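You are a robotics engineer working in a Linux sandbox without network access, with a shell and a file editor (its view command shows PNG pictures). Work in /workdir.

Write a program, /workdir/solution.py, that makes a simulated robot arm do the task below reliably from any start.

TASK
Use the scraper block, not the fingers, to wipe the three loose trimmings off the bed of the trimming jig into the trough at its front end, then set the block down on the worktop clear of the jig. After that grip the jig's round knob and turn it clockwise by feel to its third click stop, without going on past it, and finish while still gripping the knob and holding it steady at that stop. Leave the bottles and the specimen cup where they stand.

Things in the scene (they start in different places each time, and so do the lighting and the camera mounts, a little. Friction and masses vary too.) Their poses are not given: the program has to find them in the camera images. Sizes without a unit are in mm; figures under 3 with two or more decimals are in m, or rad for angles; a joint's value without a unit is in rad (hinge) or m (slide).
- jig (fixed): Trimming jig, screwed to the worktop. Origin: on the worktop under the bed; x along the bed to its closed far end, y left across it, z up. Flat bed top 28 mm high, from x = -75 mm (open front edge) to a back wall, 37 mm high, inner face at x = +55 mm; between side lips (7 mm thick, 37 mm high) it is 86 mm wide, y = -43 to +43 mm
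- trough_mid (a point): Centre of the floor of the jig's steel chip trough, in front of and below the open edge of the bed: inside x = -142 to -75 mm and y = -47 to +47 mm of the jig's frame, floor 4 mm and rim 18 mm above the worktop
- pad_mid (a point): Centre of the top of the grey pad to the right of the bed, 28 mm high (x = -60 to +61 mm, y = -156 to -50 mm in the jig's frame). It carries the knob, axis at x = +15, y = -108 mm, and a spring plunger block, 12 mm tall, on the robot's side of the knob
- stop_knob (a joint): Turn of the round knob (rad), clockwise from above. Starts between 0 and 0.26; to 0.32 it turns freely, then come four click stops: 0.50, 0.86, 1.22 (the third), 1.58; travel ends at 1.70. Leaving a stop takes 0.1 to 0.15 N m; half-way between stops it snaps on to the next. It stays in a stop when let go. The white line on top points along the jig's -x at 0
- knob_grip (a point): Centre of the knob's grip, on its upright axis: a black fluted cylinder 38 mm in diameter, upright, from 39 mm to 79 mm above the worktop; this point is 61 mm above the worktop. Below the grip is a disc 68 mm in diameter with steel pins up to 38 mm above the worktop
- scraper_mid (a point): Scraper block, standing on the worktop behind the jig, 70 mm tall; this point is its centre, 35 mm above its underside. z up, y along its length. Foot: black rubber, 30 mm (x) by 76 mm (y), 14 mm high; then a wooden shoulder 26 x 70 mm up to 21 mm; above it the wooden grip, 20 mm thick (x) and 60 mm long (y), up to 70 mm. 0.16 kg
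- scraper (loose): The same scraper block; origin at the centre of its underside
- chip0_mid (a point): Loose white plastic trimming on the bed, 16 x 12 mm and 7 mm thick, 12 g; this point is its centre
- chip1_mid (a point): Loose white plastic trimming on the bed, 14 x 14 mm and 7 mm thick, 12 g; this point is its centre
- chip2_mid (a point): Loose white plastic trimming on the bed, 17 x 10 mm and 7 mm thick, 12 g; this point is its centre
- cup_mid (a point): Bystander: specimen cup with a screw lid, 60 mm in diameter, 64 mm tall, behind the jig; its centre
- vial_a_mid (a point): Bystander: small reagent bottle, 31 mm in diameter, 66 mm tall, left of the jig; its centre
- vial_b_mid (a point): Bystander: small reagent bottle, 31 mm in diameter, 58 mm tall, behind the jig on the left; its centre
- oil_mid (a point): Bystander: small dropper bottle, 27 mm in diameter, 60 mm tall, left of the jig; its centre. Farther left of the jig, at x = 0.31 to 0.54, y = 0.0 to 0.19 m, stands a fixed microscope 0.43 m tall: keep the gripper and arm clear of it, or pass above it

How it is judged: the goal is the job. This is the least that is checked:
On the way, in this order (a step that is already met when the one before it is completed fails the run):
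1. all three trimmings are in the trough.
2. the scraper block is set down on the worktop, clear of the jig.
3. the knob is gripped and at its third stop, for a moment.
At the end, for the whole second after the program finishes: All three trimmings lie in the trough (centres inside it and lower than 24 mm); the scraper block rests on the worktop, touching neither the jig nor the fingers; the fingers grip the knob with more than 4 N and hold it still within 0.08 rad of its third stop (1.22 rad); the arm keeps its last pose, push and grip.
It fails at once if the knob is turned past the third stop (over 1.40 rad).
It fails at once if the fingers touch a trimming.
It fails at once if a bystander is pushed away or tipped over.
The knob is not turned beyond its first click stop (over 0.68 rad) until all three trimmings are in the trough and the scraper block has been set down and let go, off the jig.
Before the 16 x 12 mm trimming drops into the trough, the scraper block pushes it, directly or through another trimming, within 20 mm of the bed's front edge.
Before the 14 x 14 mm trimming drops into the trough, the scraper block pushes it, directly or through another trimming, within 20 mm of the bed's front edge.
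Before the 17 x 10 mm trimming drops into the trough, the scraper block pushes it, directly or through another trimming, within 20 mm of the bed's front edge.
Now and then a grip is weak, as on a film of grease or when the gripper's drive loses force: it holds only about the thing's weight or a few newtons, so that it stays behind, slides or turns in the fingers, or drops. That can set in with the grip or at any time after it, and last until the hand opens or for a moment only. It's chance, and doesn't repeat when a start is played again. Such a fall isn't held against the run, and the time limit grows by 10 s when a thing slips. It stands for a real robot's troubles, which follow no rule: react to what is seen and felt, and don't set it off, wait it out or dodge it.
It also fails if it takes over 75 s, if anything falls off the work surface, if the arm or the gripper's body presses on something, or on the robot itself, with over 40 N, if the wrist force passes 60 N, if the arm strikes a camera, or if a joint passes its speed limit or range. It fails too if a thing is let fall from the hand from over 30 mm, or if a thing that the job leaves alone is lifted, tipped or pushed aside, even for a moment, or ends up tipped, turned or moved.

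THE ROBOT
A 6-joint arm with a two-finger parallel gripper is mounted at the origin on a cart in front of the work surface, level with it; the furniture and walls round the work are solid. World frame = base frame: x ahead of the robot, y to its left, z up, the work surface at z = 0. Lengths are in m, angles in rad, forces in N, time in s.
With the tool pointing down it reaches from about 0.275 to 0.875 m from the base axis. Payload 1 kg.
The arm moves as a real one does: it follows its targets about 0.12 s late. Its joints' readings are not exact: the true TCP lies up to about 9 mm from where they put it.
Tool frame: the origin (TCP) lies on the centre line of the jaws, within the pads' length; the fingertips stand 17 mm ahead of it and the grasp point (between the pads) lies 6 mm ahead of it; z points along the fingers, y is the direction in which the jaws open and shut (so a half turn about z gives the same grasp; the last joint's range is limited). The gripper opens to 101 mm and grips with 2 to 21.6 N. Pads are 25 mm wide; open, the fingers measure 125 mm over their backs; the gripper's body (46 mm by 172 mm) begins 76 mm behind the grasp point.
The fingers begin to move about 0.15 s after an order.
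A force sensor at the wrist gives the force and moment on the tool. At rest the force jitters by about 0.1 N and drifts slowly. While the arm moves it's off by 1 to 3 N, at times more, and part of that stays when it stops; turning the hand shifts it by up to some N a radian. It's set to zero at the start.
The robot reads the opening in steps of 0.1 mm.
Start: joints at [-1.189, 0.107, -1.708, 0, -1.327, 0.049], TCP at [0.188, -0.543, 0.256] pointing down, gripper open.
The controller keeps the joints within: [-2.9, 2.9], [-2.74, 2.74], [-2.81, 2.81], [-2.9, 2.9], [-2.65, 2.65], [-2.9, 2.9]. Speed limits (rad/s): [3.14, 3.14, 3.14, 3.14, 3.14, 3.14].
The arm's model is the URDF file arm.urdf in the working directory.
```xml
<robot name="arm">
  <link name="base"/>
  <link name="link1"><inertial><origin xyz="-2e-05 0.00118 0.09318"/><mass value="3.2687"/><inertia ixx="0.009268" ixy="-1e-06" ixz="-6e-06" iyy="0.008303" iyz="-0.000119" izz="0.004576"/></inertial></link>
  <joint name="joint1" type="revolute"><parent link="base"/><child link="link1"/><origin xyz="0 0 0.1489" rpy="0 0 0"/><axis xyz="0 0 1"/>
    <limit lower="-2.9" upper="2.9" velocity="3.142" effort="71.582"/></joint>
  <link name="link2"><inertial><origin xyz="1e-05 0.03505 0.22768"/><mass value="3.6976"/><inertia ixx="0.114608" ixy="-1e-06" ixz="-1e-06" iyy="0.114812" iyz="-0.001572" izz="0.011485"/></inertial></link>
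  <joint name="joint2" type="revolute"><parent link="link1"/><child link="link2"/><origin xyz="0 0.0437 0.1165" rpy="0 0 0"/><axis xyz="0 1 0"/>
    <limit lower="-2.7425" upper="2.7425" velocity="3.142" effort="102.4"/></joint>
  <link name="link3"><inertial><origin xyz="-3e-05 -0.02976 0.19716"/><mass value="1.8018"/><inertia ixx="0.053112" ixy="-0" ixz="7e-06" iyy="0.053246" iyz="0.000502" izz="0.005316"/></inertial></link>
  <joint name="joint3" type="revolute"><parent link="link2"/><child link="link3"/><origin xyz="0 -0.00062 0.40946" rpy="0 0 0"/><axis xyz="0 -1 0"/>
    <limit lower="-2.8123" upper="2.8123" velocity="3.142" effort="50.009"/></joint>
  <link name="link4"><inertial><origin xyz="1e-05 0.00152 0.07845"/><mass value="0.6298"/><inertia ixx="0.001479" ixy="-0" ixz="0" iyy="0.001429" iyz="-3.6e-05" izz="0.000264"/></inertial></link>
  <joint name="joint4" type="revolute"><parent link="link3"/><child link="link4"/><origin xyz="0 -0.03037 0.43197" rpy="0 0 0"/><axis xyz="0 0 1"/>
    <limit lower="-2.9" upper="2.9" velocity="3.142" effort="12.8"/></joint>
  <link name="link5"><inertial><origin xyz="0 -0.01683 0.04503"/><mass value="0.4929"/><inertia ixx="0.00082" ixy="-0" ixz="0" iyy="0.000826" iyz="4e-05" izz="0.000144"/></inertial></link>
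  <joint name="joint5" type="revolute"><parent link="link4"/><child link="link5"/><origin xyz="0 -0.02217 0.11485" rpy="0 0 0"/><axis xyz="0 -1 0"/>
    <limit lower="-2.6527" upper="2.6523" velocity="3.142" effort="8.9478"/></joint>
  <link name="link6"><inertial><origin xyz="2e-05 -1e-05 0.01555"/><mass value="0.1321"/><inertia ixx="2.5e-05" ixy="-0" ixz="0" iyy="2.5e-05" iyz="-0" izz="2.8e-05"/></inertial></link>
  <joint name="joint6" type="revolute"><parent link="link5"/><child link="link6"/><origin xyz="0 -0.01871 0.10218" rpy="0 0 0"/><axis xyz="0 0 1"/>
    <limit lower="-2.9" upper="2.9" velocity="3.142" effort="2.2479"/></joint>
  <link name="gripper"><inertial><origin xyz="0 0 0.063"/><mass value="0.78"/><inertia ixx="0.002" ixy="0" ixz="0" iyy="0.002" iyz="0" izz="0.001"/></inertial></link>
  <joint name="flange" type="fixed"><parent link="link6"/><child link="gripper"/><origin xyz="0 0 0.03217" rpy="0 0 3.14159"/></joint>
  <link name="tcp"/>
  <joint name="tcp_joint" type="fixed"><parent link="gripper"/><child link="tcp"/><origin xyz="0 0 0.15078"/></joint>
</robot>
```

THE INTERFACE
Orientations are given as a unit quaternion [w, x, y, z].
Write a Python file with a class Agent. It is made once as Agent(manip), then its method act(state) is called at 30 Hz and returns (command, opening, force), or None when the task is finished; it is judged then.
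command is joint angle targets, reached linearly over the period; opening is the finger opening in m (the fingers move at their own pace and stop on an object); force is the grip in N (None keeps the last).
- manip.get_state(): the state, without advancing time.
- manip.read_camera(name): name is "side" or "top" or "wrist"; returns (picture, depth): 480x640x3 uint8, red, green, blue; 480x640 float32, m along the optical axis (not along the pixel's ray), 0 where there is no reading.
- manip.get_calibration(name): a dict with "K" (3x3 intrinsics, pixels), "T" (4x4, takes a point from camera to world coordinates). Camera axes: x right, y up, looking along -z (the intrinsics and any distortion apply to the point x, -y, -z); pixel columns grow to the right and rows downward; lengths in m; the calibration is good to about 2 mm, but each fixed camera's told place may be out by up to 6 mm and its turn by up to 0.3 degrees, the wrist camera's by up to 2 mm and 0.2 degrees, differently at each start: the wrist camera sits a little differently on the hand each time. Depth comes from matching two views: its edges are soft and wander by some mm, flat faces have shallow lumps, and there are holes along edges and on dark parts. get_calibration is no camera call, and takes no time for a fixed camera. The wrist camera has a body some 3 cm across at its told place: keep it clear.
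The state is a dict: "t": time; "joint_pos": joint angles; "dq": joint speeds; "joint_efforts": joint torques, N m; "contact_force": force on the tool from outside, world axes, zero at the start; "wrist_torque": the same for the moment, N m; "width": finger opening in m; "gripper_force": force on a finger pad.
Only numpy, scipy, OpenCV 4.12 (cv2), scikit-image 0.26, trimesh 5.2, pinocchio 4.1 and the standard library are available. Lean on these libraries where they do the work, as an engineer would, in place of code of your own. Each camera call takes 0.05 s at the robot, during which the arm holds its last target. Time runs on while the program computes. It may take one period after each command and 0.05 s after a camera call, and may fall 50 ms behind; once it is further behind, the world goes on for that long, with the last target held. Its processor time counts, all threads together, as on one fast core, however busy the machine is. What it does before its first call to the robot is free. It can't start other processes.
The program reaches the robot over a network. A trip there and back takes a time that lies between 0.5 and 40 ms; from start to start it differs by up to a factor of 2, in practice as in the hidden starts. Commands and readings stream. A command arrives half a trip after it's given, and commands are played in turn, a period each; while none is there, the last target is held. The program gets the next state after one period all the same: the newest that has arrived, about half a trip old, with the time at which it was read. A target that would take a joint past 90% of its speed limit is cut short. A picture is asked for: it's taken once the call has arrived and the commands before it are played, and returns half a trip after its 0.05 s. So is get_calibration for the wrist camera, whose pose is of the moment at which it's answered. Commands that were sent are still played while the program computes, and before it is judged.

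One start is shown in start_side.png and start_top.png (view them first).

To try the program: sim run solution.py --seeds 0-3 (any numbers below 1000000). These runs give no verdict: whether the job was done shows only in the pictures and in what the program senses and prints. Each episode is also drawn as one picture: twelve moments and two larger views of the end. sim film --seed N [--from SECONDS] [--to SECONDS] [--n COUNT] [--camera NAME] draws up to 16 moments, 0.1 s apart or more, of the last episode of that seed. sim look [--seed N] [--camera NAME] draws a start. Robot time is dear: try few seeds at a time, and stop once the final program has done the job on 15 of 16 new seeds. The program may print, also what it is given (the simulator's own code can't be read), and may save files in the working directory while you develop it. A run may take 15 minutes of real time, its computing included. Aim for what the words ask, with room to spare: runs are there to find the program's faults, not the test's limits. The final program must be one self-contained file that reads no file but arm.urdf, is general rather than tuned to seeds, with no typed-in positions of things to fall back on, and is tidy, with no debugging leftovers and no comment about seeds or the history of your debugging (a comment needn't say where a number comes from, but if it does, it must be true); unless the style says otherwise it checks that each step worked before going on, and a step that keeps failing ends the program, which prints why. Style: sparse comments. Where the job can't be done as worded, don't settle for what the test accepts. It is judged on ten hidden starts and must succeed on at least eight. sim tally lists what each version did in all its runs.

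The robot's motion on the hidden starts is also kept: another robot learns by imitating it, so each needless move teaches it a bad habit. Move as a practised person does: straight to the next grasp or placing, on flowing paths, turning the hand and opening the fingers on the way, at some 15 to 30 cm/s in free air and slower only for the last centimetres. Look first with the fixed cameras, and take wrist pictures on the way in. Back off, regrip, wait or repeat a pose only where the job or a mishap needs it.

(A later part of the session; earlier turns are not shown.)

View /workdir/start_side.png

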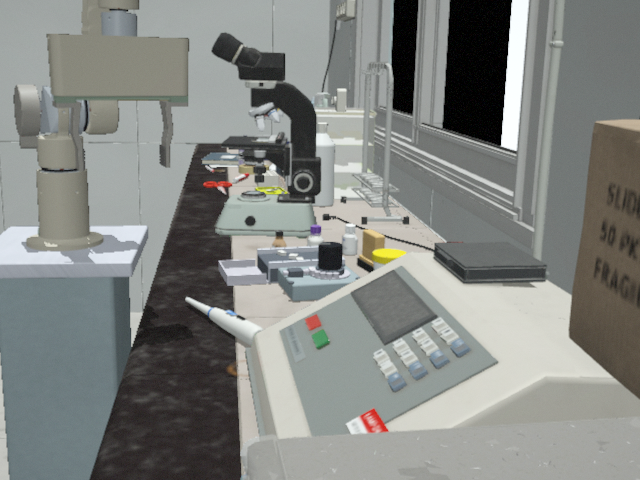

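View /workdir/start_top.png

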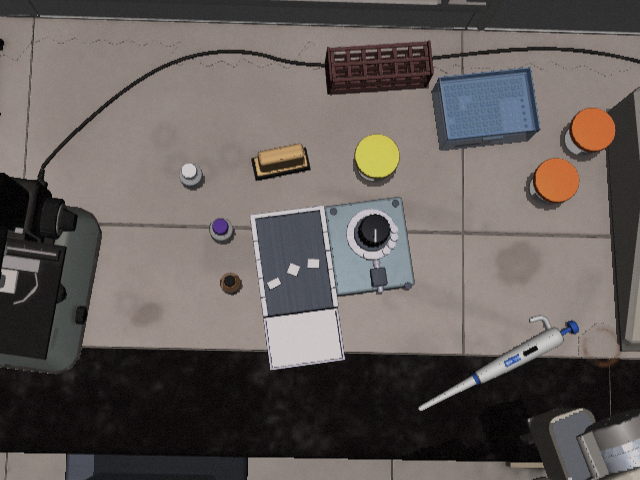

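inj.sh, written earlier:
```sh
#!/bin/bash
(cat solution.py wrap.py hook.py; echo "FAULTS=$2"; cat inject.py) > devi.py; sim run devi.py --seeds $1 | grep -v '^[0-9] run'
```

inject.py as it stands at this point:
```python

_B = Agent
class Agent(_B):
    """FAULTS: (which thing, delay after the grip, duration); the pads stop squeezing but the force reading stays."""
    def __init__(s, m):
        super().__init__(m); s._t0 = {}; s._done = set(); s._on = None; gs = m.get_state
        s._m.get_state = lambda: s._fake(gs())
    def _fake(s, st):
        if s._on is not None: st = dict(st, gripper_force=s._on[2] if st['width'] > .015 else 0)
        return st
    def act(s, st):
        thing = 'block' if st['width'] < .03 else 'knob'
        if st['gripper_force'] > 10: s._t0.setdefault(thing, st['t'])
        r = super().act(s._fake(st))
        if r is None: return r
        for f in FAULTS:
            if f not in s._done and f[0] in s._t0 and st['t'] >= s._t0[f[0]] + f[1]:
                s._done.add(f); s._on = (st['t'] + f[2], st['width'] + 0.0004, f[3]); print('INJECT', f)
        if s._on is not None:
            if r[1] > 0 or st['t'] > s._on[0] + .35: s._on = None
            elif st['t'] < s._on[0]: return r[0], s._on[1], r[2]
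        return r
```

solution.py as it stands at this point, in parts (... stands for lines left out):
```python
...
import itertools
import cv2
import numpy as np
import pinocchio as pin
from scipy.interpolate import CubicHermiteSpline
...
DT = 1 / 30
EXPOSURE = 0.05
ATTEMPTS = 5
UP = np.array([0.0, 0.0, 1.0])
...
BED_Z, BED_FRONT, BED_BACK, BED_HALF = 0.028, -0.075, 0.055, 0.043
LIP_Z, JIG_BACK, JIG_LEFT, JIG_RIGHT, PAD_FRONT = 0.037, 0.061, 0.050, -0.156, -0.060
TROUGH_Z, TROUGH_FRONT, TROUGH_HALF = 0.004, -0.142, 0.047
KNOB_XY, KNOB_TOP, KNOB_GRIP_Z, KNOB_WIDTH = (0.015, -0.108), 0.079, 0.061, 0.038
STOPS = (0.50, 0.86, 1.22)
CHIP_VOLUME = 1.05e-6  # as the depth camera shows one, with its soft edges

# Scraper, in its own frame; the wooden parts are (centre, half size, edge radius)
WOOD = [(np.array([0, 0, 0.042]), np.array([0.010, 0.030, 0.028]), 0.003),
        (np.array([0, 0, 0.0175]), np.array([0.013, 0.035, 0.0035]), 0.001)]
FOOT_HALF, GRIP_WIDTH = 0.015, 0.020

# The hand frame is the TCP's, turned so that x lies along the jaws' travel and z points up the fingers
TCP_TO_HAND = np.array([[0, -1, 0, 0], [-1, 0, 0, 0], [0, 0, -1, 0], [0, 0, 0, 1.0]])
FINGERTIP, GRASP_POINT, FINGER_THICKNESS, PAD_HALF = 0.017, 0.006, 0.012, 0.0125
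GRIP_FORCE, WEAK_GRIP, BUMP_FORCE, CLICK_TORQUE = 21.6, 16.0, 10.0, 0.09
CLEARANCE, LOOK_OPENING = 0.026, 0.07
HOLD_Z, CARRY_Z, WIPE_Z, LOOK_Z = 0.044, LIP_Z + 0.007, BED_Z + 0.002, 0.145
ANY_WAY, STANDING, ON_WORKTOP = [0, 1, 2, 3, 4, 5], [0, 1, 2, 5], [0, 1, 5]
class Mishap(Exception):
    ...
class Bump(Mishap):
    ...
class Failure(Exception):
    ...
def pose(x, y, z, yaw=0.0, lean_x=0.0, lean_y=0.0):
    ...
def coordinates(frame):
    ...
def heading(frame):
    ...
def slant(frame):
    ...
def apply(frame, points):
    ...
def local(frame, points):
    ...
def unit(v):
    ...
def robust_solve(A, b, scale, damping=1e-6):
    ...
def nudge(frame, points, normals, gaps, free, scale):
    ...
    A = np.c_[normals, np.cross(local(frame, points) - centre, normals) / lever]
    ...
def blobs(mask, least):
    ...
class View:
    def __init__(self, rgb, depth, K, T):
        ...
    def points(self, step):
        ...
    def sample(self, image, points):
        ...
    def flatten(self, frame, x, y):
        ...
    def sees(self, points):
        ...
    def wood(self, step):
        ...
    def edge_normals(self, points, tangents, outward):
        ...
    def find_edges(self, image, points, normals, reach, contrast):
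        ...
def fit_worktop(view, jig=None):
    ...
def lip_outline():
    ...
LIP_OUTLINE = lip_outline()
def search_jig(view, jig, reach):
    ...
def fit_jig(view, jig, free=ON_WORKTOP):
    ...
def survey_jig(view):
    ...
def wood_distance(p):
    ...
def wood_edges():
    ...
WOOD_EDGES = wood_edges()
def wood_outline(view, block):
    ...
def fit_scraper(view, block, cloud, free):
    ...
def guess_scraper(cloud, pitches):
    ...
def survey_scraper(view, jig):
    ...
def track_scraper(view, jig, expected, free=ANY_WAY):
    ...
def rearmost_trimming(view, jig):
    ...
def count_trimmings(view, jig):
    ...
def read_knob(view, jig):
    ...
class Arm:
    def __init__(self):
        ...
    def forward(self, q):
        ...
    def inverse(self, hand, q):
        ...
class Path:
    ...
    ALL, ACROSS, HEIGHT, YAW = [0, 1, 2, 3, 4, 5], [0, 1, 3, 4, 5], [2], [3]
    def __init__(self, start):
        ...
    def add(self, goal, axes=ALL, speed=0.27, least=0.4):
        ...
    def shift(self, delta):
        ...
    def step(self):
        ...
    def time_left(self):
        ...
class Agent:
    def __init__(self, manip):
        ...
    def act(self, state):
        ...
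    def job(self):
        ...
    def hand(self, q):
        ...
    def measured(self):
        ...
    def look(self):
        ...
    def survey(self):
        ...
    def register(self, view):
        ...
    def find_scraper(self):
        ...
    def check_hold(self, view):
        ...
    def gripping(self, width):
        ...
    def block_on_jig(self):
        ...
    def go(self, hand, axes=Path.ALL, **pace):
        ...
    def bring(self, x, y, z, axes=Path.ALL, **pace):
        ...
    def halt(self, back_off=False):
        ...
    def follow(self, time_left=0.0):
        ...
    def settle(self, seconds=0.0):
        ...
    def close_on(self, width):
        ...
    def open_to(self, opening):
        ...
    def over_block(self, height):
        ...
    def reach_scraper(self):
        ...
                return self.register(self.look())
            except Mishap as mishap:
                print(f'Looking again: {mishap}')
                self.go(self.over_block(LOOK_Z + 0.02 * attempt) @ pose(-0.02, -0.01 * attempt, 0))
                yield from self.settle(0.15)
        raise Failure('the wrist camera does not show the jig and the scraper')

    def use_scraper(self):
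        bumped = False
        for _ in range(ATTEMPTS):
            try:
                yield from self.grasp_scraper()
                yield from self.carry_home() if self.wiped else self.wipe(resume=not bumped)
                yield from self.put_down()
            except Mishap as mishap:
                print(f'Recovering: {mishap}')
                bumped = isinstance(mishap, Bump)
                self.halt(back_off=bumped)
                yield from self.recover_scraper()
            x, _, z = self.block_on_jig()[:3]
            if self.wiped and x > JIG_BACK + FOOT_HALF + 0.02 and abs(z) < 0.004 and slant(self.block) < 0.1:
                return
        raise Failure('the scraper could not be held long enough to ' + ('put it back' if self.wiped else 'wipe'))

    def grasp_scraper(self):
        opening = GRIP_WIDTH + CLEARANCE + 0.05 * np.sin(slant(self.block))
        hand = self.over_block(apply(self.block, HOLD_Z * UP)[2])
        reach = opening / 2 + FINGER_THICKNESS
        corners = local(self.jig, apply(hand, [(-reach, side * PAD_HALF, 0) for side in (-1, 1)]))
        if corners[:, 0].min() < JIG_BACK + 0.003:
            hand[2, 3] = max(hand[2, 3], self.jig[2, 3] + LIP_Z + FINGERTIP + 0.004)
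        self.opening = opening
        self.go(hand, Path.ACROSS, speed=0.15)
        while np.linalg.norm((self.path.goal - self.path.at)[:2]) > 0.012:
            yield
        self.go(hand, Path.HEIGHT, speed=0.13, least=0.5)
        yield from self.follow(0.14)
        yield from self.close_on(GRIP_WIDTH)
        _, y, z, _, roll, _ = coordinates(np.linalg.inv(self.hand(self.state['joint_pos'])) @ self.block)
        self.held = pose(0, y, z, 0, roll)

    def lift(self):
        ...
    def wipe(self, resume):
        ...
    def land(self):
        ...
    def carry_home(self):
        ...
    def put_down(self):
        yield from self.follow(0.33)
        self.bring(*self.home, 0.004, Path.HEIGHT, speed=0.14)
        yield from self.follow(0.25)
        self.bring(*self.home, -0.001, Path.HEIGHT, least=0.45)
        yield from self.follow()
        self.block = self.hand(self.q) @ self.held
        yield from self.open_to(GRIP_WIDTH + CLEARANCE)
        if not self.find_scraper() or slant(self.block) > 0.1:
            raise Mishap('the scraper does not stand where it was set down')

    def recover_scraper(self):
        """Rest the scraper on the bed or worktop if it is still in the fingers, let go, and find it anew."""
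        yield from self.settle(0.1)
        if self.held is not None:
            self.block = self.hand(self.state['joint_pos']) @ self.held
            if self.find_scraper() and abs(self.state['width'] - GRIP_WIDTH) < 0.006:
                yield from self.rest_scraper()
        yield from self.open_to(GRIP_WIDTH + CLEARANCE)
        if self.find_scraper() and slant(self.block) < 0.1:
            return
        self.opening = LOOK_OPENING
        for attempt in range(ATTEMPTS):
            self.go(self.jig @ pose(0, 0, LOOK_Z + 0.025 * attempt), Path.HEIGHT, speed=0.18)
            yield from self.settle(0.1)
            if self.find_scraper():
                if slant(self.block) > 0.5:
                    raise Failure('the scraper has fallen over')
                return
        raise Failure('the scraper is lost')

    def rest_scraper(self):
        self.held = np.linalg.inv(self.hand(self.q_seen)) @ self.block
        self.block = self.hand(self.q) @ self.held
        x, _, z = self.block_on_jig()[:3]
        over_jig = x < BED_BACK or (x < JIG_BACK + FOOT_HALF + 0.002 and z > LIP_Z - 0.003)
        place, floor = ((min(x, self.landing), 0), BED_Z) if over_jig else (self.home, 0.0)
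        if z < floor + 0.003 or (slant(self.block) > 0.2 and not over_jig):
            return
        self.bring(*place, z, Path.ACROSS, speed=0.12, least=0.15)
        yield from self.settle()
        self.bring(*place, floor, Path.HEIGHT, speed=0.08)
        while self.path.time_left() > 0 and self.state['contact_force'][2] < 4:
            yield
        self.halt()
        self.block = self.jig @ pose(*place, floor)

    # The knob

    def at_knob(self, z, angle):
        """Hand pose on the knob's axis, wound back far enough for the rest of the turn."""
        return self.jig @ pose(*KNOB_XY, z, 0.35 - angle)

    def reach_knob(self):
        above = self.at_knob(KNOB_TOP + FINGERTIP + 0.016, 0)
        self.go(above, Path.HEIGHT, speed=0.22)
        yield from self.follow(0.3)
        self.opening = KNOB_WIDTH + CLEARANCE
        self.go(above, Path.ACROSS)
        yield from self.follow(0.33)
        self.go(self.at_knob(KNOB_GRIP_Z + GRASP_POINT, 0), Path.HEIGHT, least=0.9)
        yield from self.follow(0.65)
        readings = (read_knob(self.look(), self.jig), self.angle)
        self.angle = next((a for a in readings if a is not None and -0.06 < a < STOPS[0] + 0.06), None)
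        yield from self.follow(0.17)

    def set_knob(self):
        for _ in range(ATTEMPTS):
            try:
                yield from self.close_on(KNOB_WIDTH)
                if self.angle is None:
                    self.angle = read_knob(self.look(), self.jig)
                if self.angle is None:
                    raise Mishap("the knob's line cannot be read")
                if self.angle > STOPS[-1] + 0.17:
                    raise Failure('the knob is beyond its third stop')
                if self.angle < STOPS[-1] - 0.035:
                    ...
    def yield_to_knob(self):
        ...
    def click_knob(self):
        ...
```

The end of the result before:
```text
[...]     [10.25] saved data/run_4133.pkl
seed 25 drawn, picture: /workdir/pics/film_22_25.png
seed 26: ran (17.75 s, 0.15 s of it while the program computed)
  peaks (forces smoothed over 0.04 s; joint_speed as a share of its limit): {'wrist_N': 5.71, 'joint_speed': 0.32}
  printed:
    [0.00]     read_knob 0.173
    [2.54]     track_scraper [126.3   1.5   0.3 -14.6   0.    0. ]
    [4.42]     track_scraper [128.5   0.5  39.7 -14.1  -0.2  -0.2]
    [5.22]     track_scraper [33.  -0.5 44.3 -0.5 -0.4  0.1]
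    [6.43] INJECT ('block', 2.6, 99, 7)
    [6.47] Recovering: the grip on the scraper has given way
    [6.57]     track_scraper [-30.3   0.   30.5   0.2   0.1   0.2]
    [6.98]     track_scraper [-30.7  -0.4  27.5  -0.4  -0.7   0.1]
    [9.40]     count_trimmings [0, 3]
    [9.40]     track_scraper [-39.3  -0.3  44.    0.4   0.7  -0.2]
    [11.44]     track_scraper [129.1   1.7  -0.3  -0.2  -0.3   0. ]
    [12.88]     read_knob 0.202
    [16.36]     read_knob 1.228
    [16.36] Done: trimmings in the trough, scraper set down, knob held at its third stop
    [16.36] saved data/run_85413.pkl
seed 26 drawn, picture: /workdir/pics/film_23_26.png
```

```bash
cd /workdir; python - <<'E'
import pickle,numpy as np,cv2
ims=[]
for n,idx in (('95355',(3,5,6)),('4133',(3,4,6))):
    d=pickle.load(open(f'data/run_{n}.pkl','rb'))
    ims.append(np.hstack([d['views'][i]['rgb'][...,::-1] for i in idx]))
cv2.imwrite('data/m.png',np.vstack(ims))
E
sim film --seed 25 --from 6.2 --to 8.4 --n 12 --camera wrist
```

View /workdir/data/m.png

```text
picture: /workdir/pics/part_1_25.png
```

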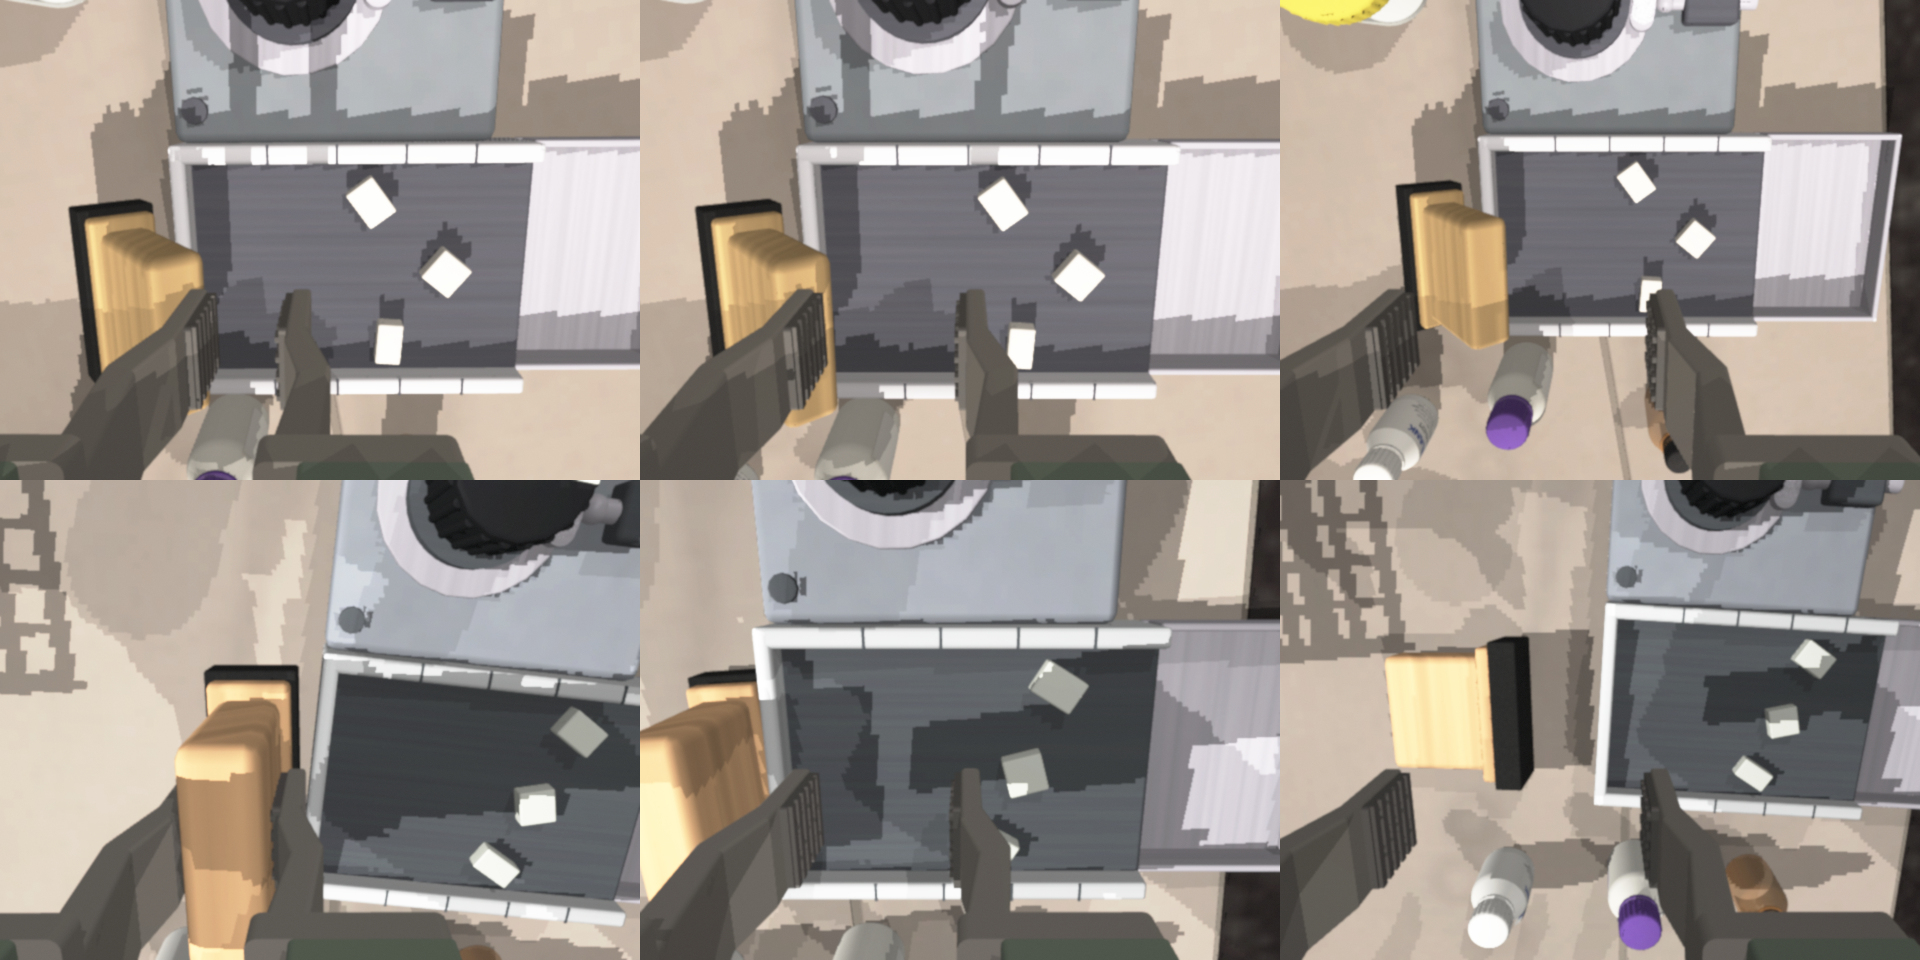

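```bash
cd /workdir; python - <<'E'
s=open('solution.py').read()
def rep(a,b):
    global s
    assert s.count(a)==1,(a,s.count(a)); s=s.replace(a,b)
i=s.index("    def use_scraper");j=s.index("    def grasp_scraper")
s=s[:i]+'''    def use_scraper(self):
        trouble = None
        for _ in range(ATTEMPTS):
            try:
                if trouble:
                    yield from self.recover_scraper()
                if not (self.wiped and self.put_away()):
                    yield from self.grasp_scraper()
                    yield from self.carry_home() if self.wiped else self.wipe(resume=not isinstance(trouble, Bump))
                    yield from self.put_down()
                return
            except Mishap as mishap:
                print(f'Recovering: {mishap}')
                trouble = mishap
                self.halt(back_off=isinstance(mishap, Bump))
        raise Failure(f'work with the scraper keeps going wrong: {trouble}')

'''+s[j:]
rep("""        if not self.find_scraper() or slant(self.block) > 0.1:
""","""        if not (self.find_scraper() and self.put_away()):
""")
rep("""    # Moving
""","""    def put_away(self):
        x, _, z = self.block_on_jig()[:3]
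        return x > JIG_BACK + FOOT_HALF + 0.015 and abs(z) < 0.005 and slant(self.block) < 0.1

    def block_between_fingers(self):
        return abs(self.state['width'] - GRIP_WIDTH) < 0.006

    # Moving
""")
i=s.index("    def recover_scraper");j=s.index("    def rest_scraper")
s=s[:i]+'''    def recover_scraper(self):
        """Rest the scraper on the bed or worktop if it is still in the fingers, let go, and find it anew."""
        yield from self.settle(0.1)
        if self.held is not None:
            self.block = self.hand(self.state['joint_pos']) @ self.held
            if self.find_scraper() and self.block_between_fingers():
                yield from self.rest_scraper()
        yield from self.open_to(min(max(GRIP_WIDTH + CLEARANCE, self.state['width'] + 0.012), 0.1))
        if self.find_scraper() and max(slant(self.block), slant(self.hand(self.q))) < 0.1:
            x, y, _ = local(self.hand(self.q), apply(self.block, HOLD_Z * UP))
            if abs(x) < 0.008 and abs(y) < 0.03:
                return
        yield from self.rise_and_find()
        if slant(self.block) > 0.45:
            yield from self.stand_scraper_up()
            yield from self.rise_and_find()
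            if slant(self.block) > 0.45:
                raise Mishap('the scraper has not stayed upright')

    def rise_and_find(self):
        self.go(self.jig @ pose(0, 0, LOOK_Z - 0.015), Path.HEIGHT, speed=0.18)
        yield from self.settle()
        self.opening = max(self.opening, LOOK_OPENING)
        for attempt in range(ATTEMPTS):
            if slant(self.hand(self.q)) > 0.1 or attempt:
                self.go(pose(*self.block[:2, 3], LOOK_Z + 0.02 * attempt, heading(self.jig)))
                yield from self.settle(0.1)
            if self.find_scraper():
                return
        raise Failure('the scraper is lost')

    def stand_scraper_up(self):
        """Take a fallen scraper by the ends of its grip and tip it back on to its foot."""
        if abs(self.block[2, 1]) > 0.3 or self.block_on_jig()[0] < JIG_BACK:
            raise Failure('the scraper has fallen where it cannot be stood up')
        fall = np.arctan2(-self.block[2, 0], self.block[2, 2])
        pitch = np.clip(fall / 2, -0.42, 0.42)
        leftover = fall - np.clip(fall, -1.3, 1.3)
        grip = apply(self.block, 0.058 * UP)
        beside_jig = local(self.jig, grip)[0] < JIG_BACK + 0.025
        grip[2] = max(grip[2], self.jig[2, 3] + beside_jig * LIP_Z + 0.019)
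        hand = (pose(*grip, np.arctan2(-self.block[0, 1], self.block[1, 1])) @ pose(0, 0, 0, lean_y=pitch)
                @ pose(0, 0, GRASP_POINT, np.sign(fall) * np.pi / 2))
        self.opening = GRIP_LENGTH + 0.018
        self.go(hand, Path.ACROSS)
        yield from self.follow(0.15)
        self.go(hand, speed=0.13)
        yield from self.follow()
        yield from self.close_on(GRIP_LENGTH)
        upright = self.jig @ pose(*self.home, FOOT_HALF * abs(np.sin(leftover)), lean_y=leftover)
        end = upright @ np.linalg.inv(self.block) @ hand
        self.go(pose(0, 0, 0.015) @ hand)
        yield from self.follow(0.2)
        self.go(pose(0, 0, 0.015) @ end, speed=0.1)
        yield from self.follow(0.2)
        self.go(end, least=0.7)
        yield from self.follow()
        self.block = self.jig @ pose(*self.home, 0)
        yield from self.open_to(GRIP_LENGTH + CLEARANCE)

'''+s[j:]
rep("while self.path.time_left() > 0 and self.state['contact_force'][2] < 4:","while self.path.time_left() > 0 and self.block_between_fingers() and self.state['contact_force'][2] < 4:")
rep("FOOT_HALF, GRIP_WIDTH = 0.015, 0.020","FOOT_HALF, GRIP_WIDTH, GRIP_LENGTH = 0.015, 0.020, 0.060")
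open('solution.py','w').write(s)
s=open('inject.py').read()
s=s.replace("thing = 'block' if st['width'] < .03 else 'knob'","thing = 'block' if st['width'] < .03 else 'knob' if st['width'] < .05 else 'ends'")
open('inject.py','w').write(s)
E
./inj.sh 23 "[('block',0.55,0.35,21.6),('knob',2.3,99,7)]"; ./inj.sh 25 "[('block',0.85,0.35,7)]";  ./inj.sh 27 "[('block',4.1,0.35,21.6)]"
```

```text
seed 23: ran (7.69 s, 0.21 s of it while the program computed)
  peaks (forces smoothed over 0.04 s; joint_speed as a share of its limit): {'wrist_N': 3.03, 'joint_speed': 0.27}
  printed:
    [0.00]     read_knob 0.041
    [2.55]     track_scraper [124.3  13.6   0.2 -12.6   0.    0. ]
    [4.33] INJECT ('block', 0.55, 0.35, 21.6)
    [4.36]     track_scraper [126.1  13.3  39.5 -12.5  -1.   -0.2]
    [4.97] Recovering: the grip on the scraper has given way
    [5.07]     track_scraper [77.6 51.3 33.5 40.5 83.1 -6. ]
    [5.76]     track_scraper [76.2 51.3 32.7 42.3 82.3 -4.3]
    [6.30]     track_scraper [74.9 51.7 36.  42.5 83.8 -3.3]
    [6.30] Stopping: the scraper has fallen where it cannot be stood up
    [6.30] saved data/run_95355.pkl
seed 23 drawn, picture: /workdir/pics/film_24_23.png
seed 25: ran (20.07 s, 0.23 s of it while the program computed)
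  peaks (forces smoothed over 0.04 s; joint_speed as a share of its limit): {'wrist_N': 4.86, 'joint_speed': 0.33}
  printed:
    [0.00]     read_knob 0.064
    [2.28]     track_scraper [114.1 -12.7  -0.1   9.6   0.    0. ]
    [4.08]     track_scraper [117.7 -12.9  39.6  10.1  -0.5  -0.5]
    [4.35] INJECT ('block', 0.85, 0.35, 7)
    [4.38] Recovering: the grip on the scraper has given way
    [4.48]     track_scraper [79.8 -7.1 43.7  6.4 -0.3  0.1]
    [6.02]     track_scraper [79.   5.9 -0.9  3.5 -1.6  0.3]
    [6.67]     track_scraper [78.9  6.  -0.6  3.6 -1.4 -0. ]
    [9.30]     track_scraper [80.7  7.2 39.3  3.9 -0.1  0.1]
    [9.77]     track_scraper [22.7  1.  44.   0.3  0.4  0.6]
    [11.97]     count_trimmings [0, 3]
    [11.97]     track_scraper [-39.7  -0.6  44.1  -0.2   0.1  -0.5]
    [13.93]     track_scraper [116.3 -13.3  -0.2  -0.1  -0.6   0.2]
    [15.17]     read_knob 0.077
    [18.70]     read_knob 1.222
    [18.70] Done: trimmings in the trough, scraper set down, knob held at its third stop
    [18.70] saved data/run_4133.pkl
seed 25 drawn, picture: /workdir/pics/film_25_25.png
seed 27: ran (19.4 s, 0.1 s of it while the program computed)
  peaks (forces smoothed over 0.04 s; joint_speed as a share of its limit): {'wrist_N': 29.31, 'joint_speed': 0.31}
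  printed:
    [0.00]     read_knob 0.017
    [2.55]     track_scraper [128.5  11.3   0.2 -13.4   0.    0. ]
    [4.39]     track_scraper [129.1  11.3  40.5 -12.7  -0.5  -0.4]
    [5.24]     track_scraper [29.9  0.3 44.9  0.1 -0.3 -0.1]
    [7.58]     count_trimmings [0, 3]
    [7.58]     track_scraper [-40.   -0.5  43.7  -0.1   0.1   0. ]
    [7.89] INJECT ('block', 4.1, 0.35, 21.6)
    [8.32] Recovering: the hand has run into something
    [8.62]     track_scraper [39.4  7.6 35.  -0.1  3.5  3.3]
    [9.71]     track_scraper [29.9  0.2 27.4 -0.4 -0.1 -0. ]
    [10.95]     track_scraper [26.7  1.1 35.1  0.  -0.4  0.1]
    [12.86]     track_scraper [129.5  12.   -0.3  -0.2   0.2   0.1]
    [14.34]     read_knob 0.004
    [18.02]     read_knob 1.228
    [18.02] Done: trimmings in the trough, scraper set down, knob held at its third stop
    [18.02] saved data/run_79232.pkl
seed 27 drawn, picture: /workdir/pics/film_26_27.png
```

```bash
cd /workdir; sim film --seed 23 --from 4.4 --to 6.3 --n 16 --camera wrist
```

```text
picture: /workdir/pics/part_2_23.png
```

View /workdir/pics/part_2_23.png

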